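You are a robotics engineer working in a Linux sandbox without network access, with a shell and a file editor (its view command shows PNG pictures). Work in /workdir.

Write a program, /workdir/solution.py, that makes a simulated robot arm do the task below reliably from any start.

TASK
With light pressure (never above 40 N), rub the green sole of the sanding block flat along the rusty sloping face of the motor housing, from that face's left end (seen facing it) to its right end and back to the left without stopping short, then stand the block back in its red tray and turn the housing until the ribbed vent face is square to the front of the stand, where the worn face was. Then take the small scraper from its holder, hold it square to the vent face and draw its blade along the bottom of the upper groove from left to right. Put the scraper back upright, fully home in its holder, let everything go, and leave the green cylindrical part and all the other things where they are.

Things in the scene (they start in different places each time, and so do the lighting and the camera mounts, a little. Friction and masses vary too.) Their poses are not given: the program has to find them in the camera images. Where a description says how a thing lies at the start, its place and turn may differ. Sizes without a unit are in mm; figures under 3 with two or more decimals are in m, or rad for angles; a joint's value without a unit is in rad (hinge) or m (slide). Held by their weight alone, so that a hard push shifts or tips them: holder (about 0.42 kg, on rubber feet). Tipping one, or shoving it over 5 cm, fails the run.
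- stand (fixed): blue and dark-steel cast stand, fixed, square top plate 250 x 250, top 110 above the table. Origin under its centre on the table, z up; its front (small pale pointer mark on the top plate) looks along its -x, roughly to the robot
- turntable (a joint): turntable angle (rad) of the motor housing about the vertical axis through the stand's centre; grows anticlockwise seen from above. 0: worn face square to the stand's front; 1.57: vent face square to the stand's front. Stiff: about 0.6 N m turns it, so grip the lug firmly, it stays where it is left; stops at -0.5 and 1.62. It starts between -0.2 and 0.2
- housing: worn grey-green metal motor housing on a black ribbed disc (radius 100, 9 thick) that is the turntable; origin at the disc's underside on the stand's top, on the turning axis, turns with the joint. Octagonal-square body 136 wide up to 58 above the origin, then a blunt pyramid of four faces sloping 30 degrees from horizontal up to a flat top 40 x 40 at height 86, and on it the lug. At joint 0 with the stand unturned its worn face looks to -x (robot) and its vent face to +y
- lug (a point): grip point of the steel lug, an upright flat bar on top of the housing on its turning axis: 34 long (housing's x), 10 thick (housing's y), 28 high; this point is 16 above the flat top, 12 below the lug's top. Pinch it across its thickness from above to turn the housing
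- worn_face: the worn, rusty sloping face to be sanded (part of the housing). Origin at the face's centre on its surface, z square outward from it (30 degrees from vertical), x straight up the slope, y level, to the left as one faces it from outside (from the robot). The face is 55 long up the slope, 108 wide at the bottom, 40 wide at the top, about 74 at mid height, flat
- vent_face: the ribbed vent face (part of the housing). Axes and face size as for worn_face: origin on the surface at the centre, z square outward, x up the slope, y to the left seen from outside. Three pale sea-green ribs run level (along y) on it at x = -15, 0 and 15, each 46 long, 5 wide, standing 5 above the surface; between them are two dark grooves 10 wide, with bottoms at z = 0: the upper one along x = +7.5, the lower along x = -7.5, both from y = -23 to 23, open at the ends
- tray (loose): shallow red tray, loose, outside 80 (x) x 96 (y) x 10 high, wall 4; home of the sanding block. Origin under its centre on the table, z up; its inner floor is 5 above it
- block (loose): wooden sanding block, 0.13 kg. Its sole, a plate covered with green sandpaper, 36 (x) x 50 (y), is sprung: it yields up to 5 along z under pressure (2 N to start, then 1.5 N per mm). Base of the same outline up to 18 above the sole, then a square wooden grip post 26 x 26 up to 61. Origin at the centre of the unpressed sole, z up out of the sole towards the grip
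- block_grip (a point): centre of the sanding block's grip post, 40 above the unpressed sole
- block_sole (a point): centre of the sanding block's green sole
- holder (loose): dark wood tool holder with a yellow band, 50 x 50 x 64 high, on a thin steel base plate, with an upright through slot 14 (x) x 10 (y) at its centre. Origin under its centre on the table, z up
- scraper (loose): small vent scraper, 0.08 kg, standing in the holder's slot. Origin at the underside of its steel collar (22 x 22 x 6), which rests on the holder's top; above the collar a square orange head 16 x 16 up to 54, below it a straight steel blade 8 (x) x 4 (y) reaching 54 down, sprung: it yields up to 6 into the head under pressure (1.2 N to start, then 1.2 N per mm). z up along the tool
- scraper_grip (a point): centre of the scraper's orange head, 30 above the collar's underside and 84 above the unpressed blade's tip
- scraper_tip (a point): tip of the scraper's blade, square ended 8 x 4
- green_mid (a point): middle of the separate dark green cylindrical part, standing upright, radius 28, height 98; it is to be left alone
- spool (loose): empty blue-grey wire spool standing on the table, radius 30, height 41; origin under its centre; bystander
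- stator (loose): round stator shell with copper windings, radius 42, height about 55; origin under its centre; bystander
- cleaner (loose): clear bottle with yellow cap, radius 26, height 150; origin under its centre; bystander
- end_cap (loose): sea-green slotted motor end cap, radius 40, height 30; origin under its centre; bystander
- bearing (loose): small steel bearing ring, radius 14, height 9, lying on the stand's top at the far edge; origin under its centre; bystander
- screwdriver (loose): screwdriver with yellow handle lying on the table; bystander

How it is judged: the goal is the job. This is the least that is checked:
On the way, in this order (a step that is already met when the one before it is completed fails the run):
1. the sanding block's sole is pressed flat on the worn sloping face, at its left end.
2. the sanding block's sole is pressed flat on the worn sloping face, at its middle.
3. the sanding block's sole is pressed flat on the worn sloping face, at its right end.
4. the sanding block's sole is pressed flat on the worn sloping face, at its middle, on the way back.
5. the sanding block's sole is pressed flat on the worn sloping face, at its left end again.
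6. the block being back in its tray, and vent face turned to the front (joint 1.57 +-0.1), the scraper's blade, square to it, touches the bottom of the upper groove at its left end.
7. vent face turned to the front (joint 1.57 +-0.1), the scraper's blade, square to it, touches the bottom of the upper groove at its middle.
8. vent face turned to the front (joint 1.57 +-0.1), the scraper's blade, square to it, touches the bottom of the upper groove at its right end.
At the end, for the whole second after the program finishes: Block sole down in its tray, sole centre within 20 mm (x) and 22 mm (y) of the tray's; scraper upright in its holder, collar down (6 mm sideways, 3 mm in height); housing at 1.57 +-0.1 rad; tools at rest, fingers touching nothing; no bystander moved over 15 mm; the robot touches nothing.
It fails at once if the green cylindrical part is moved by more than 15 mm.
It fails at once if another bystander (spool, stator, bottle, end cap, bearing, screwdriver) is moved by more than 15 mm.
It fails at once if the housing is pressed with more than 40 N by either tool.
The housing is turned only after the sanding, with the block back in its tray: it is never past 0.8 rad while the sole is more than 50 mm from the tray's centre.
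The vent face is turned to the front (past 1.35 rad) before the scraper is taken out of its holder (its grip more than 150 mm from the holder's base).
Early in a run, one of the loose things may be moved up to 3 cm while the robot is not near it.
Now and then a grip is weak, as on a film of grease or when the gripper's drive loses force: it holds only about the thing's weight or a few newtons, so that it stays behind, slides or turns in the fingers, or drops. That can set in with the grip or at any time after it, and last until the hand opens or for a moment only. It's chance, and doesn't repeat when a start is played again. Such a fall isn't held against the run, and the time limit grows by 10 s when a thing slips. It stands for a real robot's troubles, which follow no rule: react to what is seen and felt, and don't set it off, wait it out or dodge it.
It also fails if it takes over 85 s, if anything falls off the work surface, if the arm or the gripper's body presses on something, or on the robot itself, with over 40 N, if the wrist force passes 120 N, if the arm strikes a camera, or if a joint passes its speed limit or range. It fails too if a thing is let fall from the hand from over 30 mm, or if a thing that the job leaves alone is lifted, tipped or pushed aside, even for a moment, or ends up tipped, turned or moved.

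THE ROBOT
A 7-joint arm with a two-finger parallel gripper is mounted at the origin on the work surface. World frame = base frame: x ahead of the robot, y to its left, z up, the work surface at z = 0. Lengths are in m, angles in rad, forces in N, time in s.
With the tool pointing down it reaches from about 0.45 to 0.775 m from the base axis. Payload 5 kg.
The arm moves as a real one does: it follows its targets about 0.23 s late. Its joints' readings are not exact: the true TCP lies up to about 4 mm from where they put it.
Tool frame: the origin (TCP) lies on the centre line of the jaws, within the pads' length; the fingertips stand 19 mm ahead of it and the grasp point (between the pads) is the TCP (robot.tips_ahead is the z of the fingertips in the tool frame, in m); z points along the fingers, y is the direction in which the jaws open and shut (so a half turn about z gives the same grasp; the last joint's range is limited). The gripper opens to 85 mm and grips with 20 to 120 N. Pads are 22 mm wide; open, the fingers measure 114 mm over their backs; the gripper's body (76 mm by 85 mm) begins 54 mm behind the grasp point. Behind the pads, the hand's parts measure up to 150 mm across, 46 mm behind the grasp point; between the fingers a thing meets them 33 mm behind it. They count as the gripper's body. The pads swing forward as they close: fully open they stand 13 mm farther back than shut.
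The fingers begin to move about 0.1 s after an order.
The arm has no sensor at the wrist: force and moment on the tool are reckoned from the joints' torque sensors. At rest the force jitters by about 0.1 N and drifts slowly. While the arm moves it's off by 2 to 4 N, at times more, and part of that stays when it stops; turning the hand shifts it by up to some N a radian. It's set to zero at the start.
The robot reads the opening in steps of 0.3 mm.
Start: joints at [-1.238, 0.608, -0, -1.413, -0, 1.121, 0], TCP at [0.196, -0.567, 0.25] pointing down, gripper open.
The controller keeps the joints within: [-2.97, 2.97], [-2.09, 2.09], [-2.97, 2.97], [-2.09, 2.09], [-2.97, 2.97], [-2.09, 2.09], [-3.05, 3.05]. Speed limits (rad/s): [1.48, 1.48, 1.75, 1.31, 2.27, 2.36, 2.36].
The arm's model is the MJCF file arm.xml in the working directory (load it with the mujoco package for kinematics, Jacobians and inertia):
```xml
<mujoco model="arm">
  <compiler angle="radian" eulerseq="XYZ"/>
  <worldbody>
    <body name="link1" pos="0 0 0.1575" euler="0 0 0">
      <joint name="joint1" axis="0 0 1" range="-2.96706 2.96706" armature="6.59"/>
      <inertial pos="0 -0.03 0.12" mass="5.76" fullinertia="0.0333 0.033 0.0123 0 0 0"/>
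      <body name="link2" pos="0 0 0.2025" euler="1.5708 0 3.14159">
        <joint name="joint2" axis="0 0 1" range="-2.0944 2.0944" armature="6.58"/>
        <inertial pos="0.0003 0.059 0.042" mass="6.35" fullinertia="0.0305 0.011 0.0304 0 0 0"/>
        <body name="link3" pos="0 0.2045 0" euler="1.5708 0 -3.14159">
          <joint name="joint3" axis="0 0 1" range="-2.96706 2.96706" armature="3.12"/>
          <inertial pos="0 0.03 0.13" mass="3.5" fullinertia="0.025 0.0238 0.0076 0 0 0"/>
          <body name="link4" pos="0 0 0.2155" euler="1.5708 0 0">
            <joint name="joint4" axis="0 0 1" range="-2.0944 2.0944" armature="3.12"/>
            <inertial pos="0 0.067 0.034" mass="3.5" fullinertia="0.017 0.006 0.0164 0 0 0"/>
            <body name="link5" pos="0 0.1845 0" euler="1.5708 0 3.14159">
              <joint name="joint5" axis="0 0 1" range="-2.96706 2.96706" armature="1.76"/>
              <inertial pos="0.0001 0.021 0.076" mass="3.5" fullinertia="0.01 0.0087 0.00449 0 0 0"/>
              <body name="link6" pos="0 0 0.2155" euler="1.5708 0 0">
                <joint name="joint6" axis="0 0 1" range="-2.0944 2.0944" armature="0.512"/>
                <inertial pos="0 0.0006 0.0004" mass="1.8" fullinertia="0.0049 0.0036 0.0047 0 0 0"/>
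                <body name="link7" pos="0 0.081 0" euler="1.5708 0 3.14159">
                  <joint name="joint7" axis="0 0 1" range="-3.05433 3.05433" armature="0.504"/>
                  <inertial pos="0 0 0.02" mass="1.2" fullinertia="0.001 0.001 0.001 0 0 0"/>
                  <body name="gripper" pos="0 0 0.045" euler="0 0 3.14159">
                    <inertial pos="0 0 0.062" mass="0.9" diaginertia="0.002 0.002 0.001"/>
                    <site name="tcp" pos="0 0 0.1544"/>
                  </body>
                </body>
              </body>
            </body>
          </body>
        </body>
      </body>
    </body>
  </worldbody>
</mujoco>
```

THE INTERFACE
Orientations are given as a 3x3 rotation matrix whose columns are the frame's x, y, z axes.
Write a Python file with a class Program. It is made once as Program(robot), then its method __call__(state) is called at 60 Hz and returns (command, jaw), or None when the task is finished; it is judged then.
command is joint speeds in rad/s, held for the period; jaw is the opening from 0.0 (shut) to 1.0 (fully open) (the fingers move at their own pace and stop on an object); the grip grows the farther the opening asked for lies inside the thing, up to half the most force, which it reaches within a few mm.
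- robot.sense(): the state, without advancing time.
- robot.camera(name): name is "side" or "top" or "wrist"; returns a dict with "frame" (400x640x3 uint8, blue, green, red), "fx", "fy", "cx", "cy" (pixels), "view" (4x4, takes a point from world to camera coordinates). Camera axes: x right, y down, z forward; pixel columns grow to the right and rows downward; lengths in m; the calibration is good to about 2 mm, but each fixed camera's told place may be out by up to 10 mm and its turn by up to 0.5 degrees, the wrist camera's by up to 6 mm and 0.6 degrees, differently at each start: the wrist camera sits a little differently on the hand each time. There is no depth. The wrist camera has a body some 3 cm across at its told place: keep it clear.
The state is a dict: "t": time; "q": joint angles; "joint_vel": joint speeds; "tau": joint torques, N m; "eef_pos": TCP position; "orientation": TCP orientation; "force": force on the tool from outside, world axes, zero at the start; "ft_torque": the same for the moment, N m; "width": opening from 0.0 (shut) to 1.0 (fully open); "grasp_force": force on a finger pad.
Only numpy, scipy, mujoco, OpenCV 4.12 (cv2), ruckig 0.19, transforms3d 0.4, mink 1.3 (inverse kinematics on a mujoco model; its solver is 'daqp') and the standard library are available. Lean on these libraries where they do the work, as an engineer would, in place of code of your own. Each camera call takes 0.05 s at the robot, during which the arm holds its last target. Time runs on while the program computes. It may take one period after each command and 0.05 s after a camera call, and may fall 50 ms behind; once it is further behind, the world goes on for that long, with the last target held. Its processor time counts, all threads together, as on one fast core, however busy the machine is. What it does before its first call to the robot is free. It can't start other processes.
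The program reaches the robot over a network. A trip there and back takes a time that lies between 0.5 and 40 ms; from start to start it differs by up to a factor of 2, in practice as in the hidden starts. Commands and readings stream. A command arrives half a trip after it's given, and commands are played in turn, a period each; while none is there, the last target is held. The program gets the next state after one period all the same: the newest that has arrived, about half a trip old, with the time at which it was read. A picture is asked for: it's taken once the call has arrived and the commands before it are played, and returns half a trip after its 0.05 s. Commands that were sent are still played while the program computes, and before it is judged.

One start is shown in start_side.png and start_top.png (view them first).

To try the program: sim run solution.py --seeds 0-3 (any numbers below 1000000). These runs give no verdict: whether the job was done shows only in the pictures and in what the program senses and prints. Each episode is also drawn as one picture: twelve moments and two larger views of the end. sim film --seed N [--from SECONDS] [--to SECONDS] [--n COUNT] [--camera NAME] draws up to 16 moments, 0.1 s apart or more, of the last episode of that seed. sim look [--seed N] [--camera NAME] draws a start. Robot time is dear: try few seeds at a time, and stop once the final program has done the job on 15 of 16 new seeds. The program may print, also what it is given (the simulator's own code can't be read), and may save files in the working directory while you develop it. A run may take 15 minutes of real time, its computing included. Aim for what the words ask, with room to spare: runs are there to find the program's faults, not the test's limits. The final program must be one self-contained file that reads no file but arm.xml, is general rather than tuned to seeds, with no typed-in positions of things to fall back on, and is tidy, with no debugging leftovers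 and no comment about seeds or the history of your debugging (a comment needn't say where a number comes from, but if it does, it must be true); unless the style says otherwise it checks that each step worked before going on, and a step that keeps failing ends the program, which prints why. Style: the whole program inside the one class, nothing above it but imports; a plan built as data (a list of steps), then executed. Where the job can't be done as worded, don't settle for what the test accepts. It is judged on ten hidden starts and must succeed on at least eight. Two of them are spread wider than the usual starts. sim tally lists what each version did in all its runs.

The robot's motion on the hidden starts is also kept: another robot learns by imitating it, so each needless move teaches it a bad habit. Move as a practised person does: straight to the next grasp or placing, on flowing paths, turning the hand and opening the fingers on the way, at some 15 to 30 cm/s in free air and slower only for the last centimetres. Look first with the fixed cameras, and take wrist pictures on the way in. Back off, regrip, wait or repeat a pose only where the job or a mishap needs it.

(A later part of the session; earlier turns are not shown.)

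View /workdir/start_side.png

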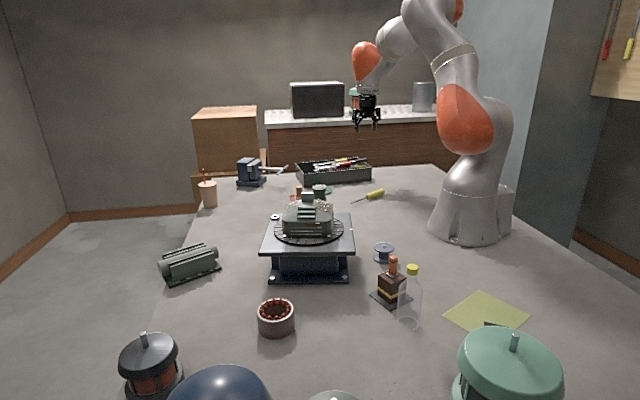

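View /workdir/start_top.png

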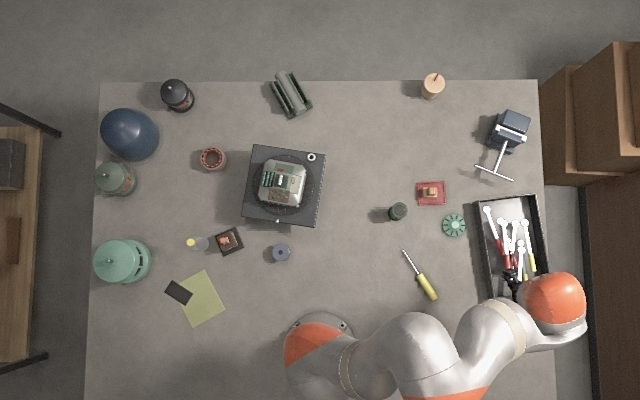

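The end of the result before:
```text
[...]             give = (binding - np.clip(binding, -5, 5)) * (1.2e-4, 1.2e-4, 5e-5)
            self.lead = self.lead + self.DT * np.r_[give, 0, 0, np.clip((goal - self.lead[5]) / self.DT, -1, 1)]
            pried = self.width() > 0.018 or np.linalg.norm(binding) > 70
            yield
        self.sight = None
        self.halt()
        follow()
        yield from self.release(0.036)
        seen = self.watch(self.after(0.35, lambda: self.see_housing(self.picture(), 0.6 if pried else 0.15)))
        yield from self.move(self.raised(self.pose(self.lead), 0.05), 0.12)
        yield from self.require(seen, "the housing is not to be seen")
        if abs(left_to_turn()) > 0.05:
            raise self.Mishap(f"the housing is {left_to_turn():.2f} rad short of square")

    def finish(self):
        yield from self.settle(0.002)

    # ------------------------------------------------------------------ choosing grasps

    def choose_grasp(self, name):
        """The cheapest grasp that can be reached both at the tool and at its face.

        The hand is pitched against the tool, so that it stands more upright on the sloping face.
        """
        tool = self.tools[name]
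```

```bash
cd /workdir && python - <<'E'
import sys; sys.path[:0]=['dev']
from ed import Ed
e=Ed()
e.r("if not -0.0035 < depth","if not -0.003 < depth")
e.r('''        return np.abs(self.apply(np.linalg.inv(self.at[tool.home]), self.at[name][:3, 3])[:2]).max() < 0.014
''','''        off_centre = np.abs(self.apply(np.linalg.inv(self.at[tool.home]), self.at[name][:3, 3])[:2]).max()
        return off_centre < (0.014 if self.slipped else 0.02)   # after a slip it could be resting on the rim
''')
e.r('''        self.slipped = False            # that pose is no longer the one it was grasped in
''','''        self.slipped = False            # that pose is in doubt
''')
e.r('''    def finish(self):
''','''    def finish(self):
        """Come to rest, clear of everything."""
''')
e.r('''    def check_held(self):
''','''    def check_held(self):
        """Raise a mishap if the tool is gone, the grip has weakened, or a looking job has seen trouble."""
''')
e.save()
E
sim run solution.py --seeds 100-103
```

```text
seed 100: ran (39.46 s, 0.2 s of it while the program computed)
  peaks (forces smoothed over 0.04 s; joint_speed as a share of its limit): {'wrist_N': 14.76, 'joint_speed': 0.69}
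seed 101: ran (47.18 s, 0.14 s of it while the program computed)
  peaks (forces smoothed over 0.04 s; joint_speed as a share of its limit): {'wrist_N': 45.56, 'joint_speed': 0.68}
  printed:
    28.0 s, rub scraper: the grip has gone weak
seed 102: ran (38.23 s, 0.1 s of it while the program computed)
  peaks (forces smoothed over 0.04 s; joint_speed as a share of its limit): {'wrist_N': 15.64, 'joint_speed': 0.74}
seed 103: ran (44.78 s, 0.13 s of it while the program computed)
  peaks (forces smoothed over 0.04 s; joint_speed as a share of its limit): {'wrist_N': 9.3, 'joint_speed': 0.49}
seed 100 drawn, picture: /workdir/pics/film_54_100.png
seed 101 drawn, picture: /workdir/pics/film_54_101.png
seed 102 drawn, picture: /workdir/pics/film_54_102.png
seed 103 drawn, picture: /workdir/pics/film_54_103.png
4 run
```

```bash
cd /workdir && sim film --seed 101 --from 26 --to 41 --n 16 --camera wrist; sim film --seed 100 --from 28 --to 34 --n 12 --camera wrist
```

View /workdir/pics/film_54_101.png

View /workdir/pics/film_54_103.png

```text
picture: /workdir/pics/part_1_101.png
picture: /workdir/pics/part_2_100.png
```

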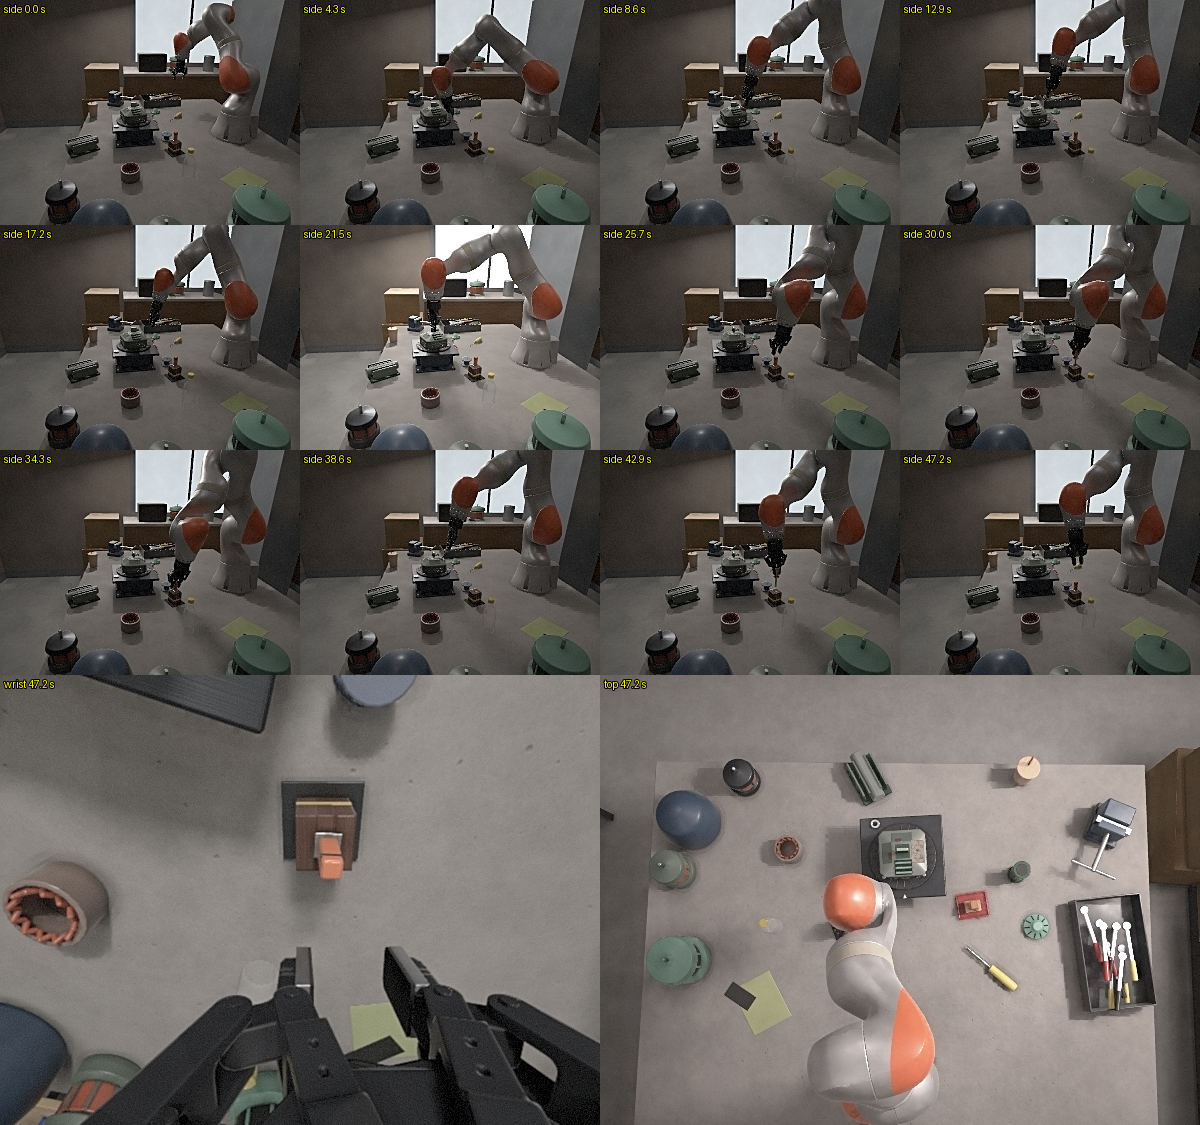

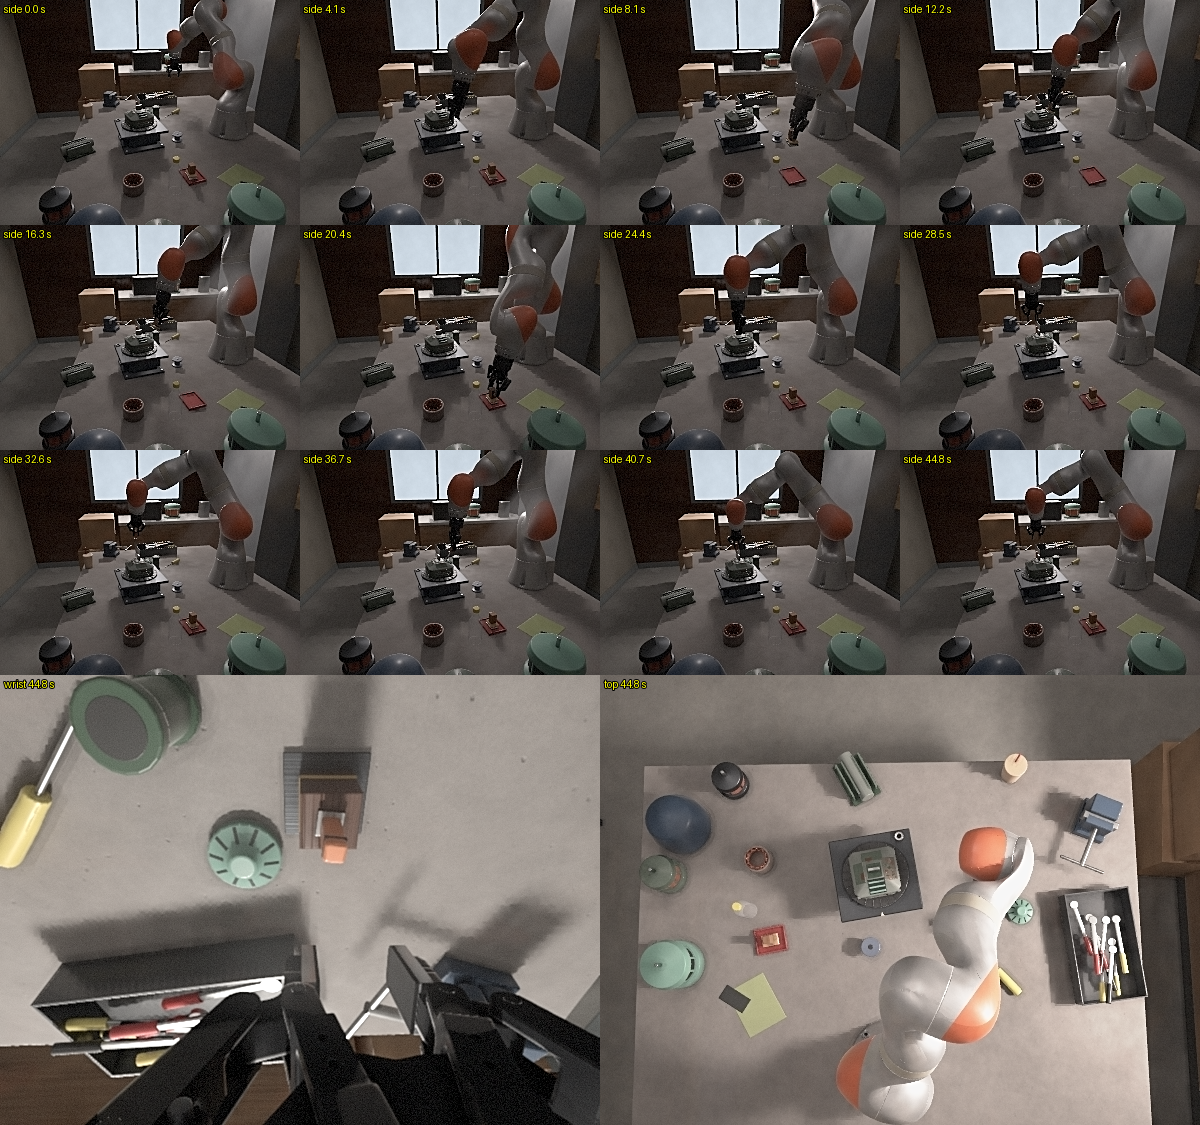

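View /workdir/pics/part_1_101.png

View /workdir/pics/part_2_100.png

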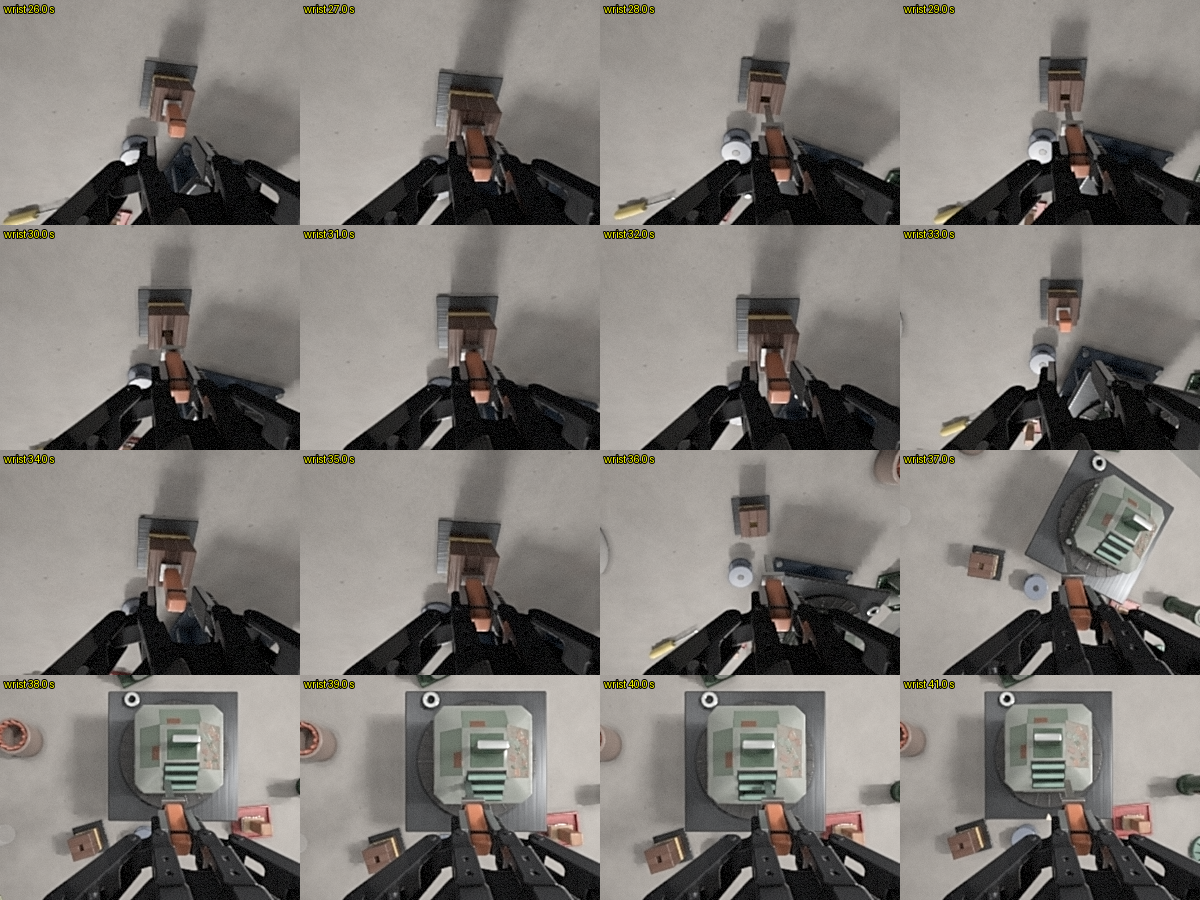

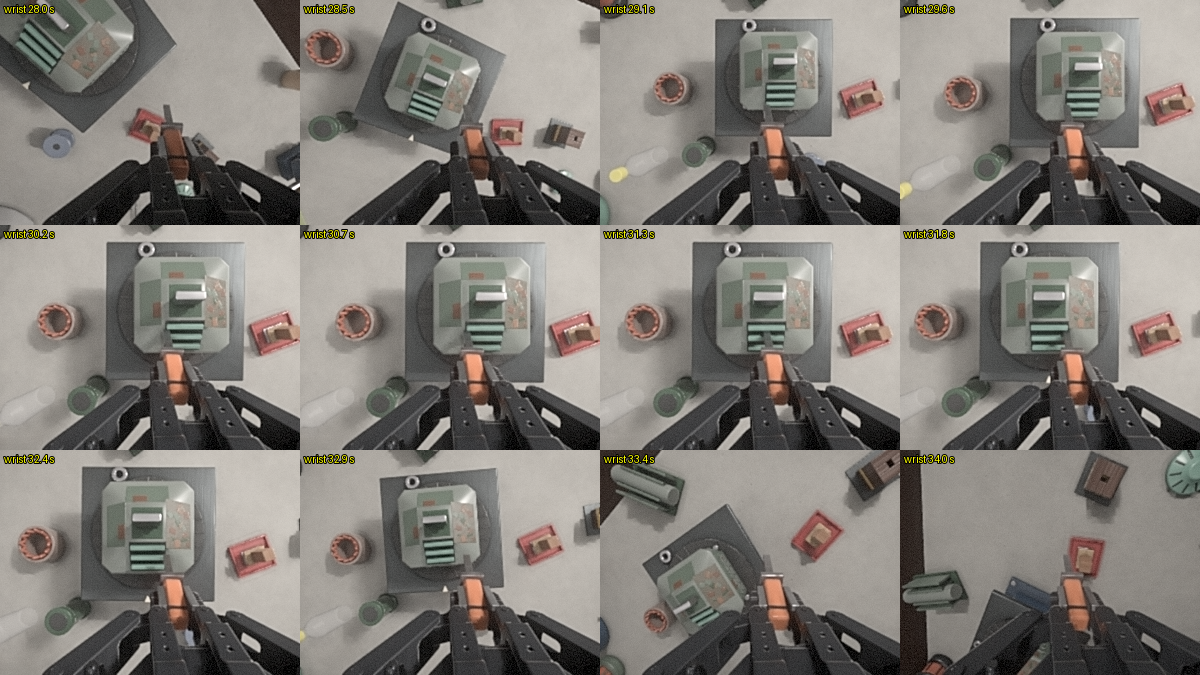

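```bash
cd /workdir && sim run solution.py --seeds 104-109
```

```text
seed 104: ran (41.68 s, 0.1 s of it while the program computed)
  peaks (forces smoothed over 0.04 s; joint_speed as a share of its limit): {'wrist_N': 15.66, 'joint_speed': 0.65}
  printed:
    4.5 s, rub block: the grip has gone weak
seed 105: ran (37.11 s, 0.17 s of it while the program computed)
  peaks (forces smoothed over 0.04 s; joint_speed as a share of its limit): {'wrist_N': 8.47, 'joint_speed': 0.46}
seed 106: ran (38.25 s, 0.12 s of it while the program computed)
  peaks (forces smoothed over 0.04 s; joint_speed as a share of its limit): {'wrist_N': 7.69, 'joint_speed': 0.67}
seed 107: ran (39.37 s, 0.21 s of it while the program computed)
  peaks (forces smoothed over 0.04 s; joint_speed as a share of its limit): {'wrist_N': 13.18, 'joint_speed': 0.77}
seed 108: ran (39.49 s, 0.13 s of it while the program computed)
  peaks (forces smoothed over 0.04 s; joint_speed as a share of its limit): {'wrist_N': 9.97, 'joint_speed': 0.6}
seed 109: ran (38.63 s, 0.17 s of it while the program computed)
  peaks (forces smoothed over 0.04 s; joint_speed as a share of its limit): {'wrist_N': 18.79, 'joint_speed': 0.65}
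seed 104 drawn, picture: /workdir/pics/film_60_104.png
seed 105 drawn, picture: /workdir/pics/film_60_105.png
seed 106 drawn, picture: /workdir/pics/film_60_106.png
seed 107 drawn, picture: /workdir/pics/film_60_107.png
seed 108 drawn, picture: /workdir/pics/film_60_108.png
seed 109 drawn, picture: /workdir/pics/film_60_109.png
6 run
```

```bash
cd /workdir && cat > dev/ends.py <<'E'
import cv2,sys,glob,numpy as np
ims=[]
for s in sys.argv[1:]:
    f=sorted(glob.glob(f'pics/film_*_{s}.png'),key=lambda p:int(p.split('_')[1]))[-1]; im=cv2.imread(f)[675:]
    a=np.hstack([im[40:290,200:450],cv2.resize(im[100:330,700:1100],(435,250))]); a=cv2.resize(a,None,fx=1.35,fy=1.35,interpolation=2); cv2.putText(a,s,(4,20),0,.7,(0,255,255),2); ims.append(a)
if len(ims)%2: ims.append(ims[0]*0)
cv2.imwrite('pics/a.png',np.vstack([np.hstack(ims[i:i+2]) for i in range(0,len(ims),2)]))
E
python dev/ends.py 100 102 104 105 106 107 108 109; sim film --seed 104 --from 3.5 --to 17 --n 16 --camera wrist
```

View /workdir/pics/a.png

View /workdir/pics/part_3_104.png

```text
picture: /workdir/pics/part_3_104.png
```

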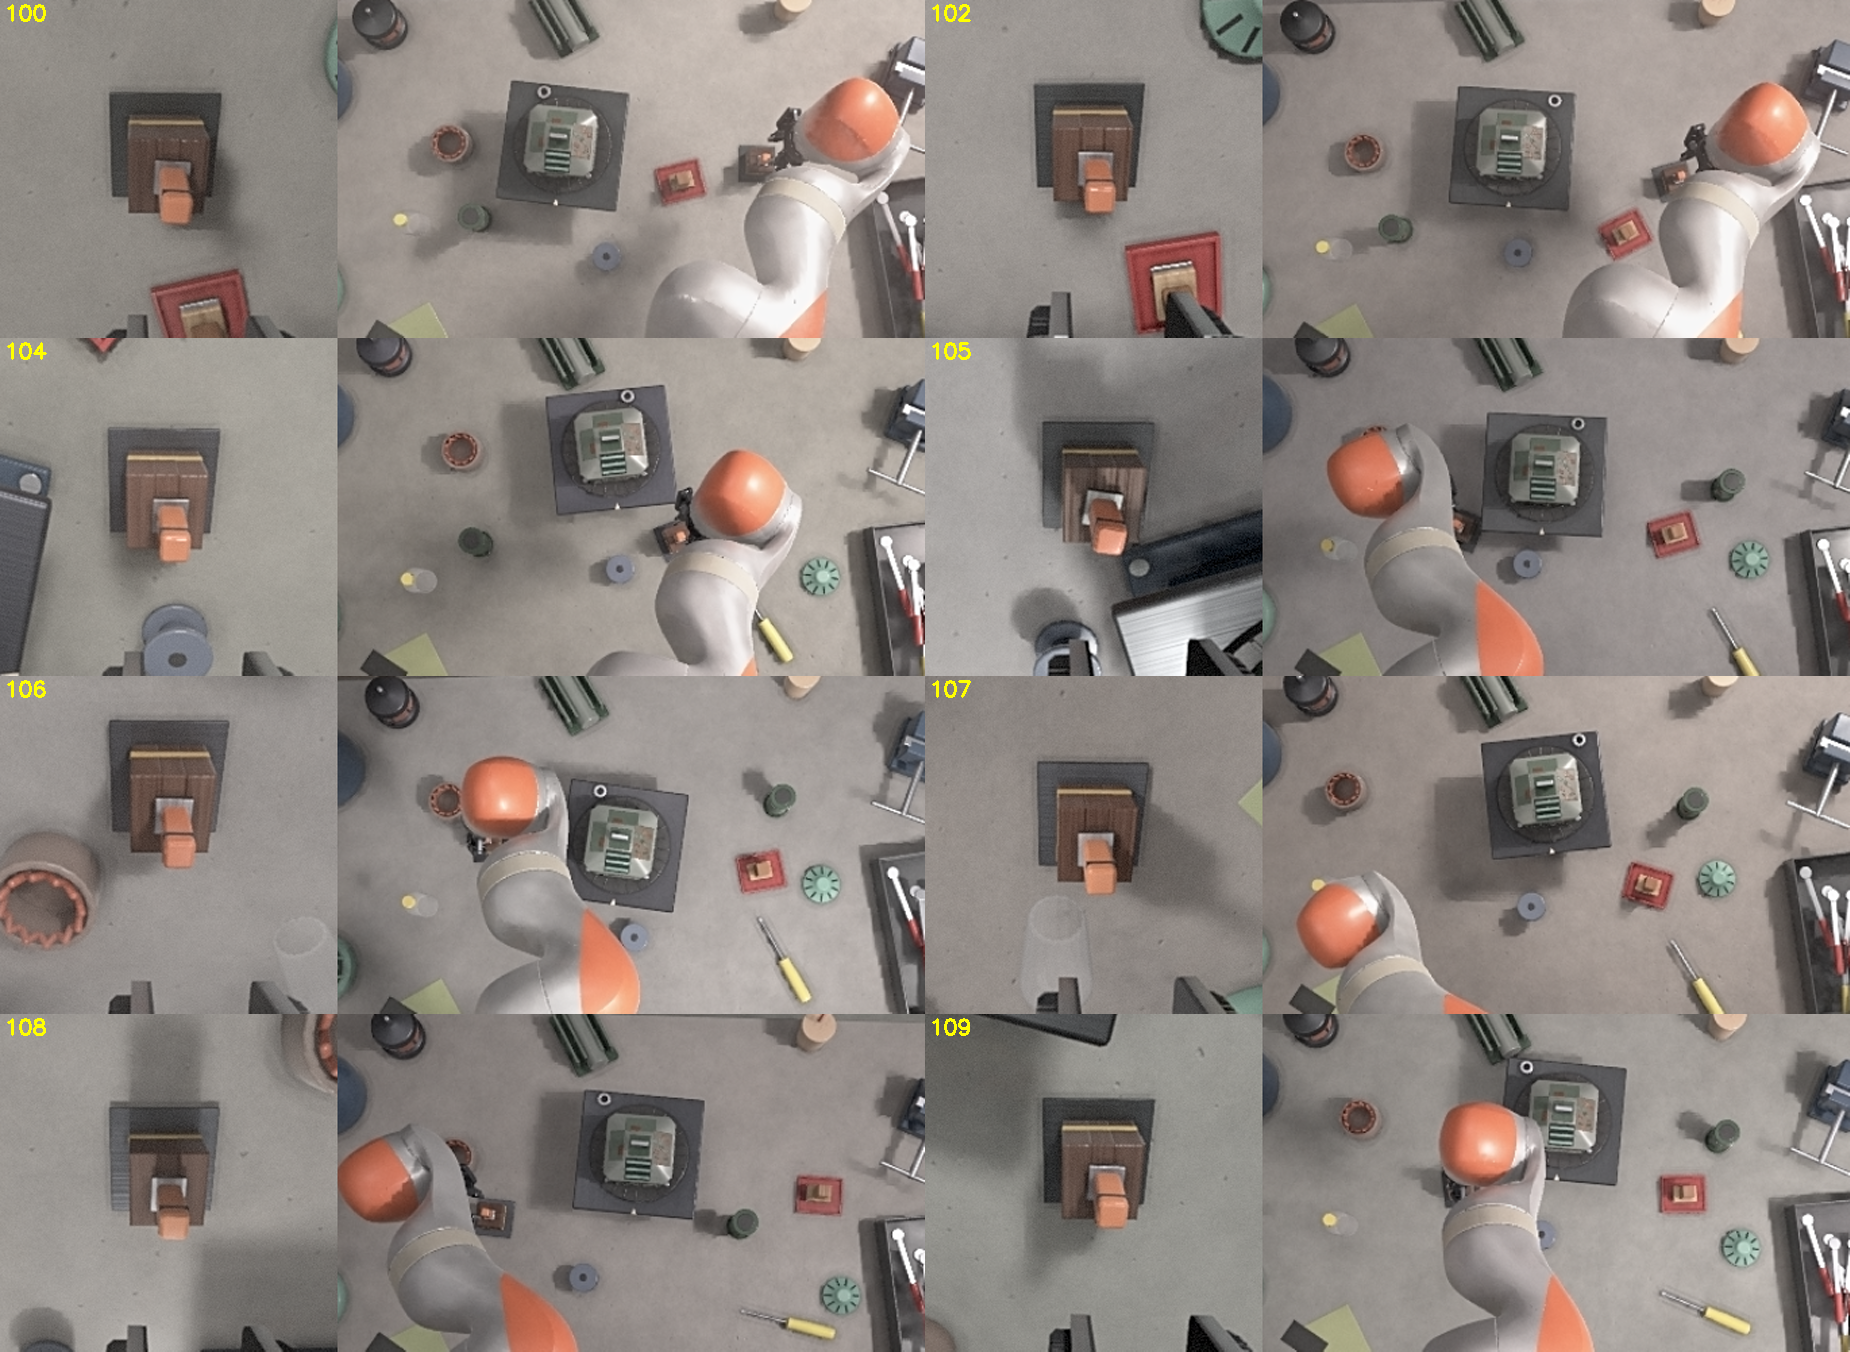

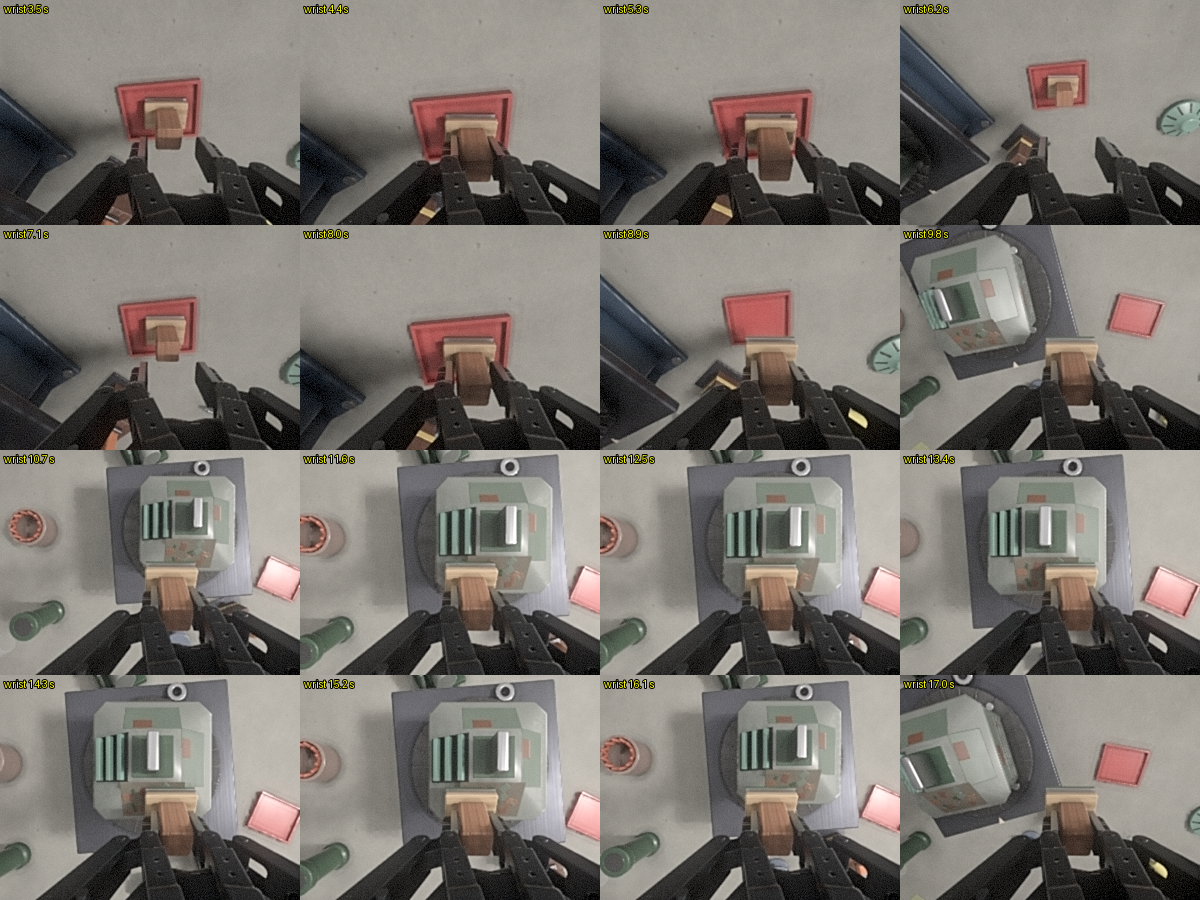

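```bash
cd /workdir && sim run solution.py --seeds 110-115; python dev/ends.py 110 111 112 113 114 115; sim tally | tail -4
```

View /workdir/pics/a.png

```text
seed 110: ran (49.33 s, 0.18 s of it while the program computed)
  peaks (forces smoothed over 0.04 s; joint_speed as a share of its limit): {'wrist_N': 24.12, 'joint_speed': 0.49}
  printed:
    27.8 s, rub scraper: the grip has gone weak
seed 111: ran (38.14 s, 0.15 s of it while the program computed)
  peaks (forces smoothed over 0.04 s; joint_speed as a share of its limit): {'wrist_N': 12.63, 'joint_speed': 0.48}
seed 112: ran (41.03 s, 0.12 s of it while the program computed)
  peaks (forces smoothed over 0.04 s; joint_speed as a share of its limit): {'wrist_N': 15.83, 'joint_speed': 0.52}
seed 113: ran (39.01 s, 0.18 s of it while the program computed)
  peaks (forces smoothed over 0.04 s; joint_speed as a share of its limit): {'wrist_N': 18.29, 'joint_speed': 0.47}
seed 114: ran (76.44 s, 0.12 s of it while the program computed)
  peaks (forces smoothed over 0.04 s; joint_speed as a share of its limit): {'wrist_N': 14.03, 'joint_speed': 0.52}
  printed:
    4.9 s, rub block: the block has slipped in the fingers
    17.0 s, rub block: the grip has gone weak
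    25.2 s, rub block: the block has slipped in the fingers
    33.0 s, rub block: the block has slipped in the fingers
seed 115: ran (39.31 s, 0.22 s of it while the program computed)
  peaks (forces smoothed over 0.04 s; joint_speed as a share of its limit): {'wrist_N': 22.63, 'joint_speed': 0.54}
seed 110 drawn, picture: /workdir/pics/film_66_110.png
seed 111 drawn, picture: /workdir/pics/film_66_111.png
seed 112 drawn, picture: /workdir/pics/film_66_112.png
seed 113 drawn, picture: /workdir/pics/film_66_113.png
seed 114 drawn, picture: /workdir/pics/film_66_114.png
seed 115 drawn, picture: /workdir/pics/film_66_115.png
6 run
version 14, dev/logged.py: 2 runs, on seeds 7,10; peak wrist force 23 N, highest fall 0 mm, largest shift of a thing to be left alone 0 mm
version 15, dev/logged.py: 1 runs, on seeds 19; peak wrist force 70 N, highest fall 5 mm, largest shift of a thing to be left alone 0 mm
version 16, dev/logged.py: 1 runs, on seeds 19; peak wrist force 25 N, highest fall 0 mm, largest shift of a thing to be left alone 0 mm
version 17, solution.py as it stands: 16 runs, on seeds 100-115; peak wrist force 46 N, highest fall 2 mm, largest shift of a thing to be left alone 0 mm
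```

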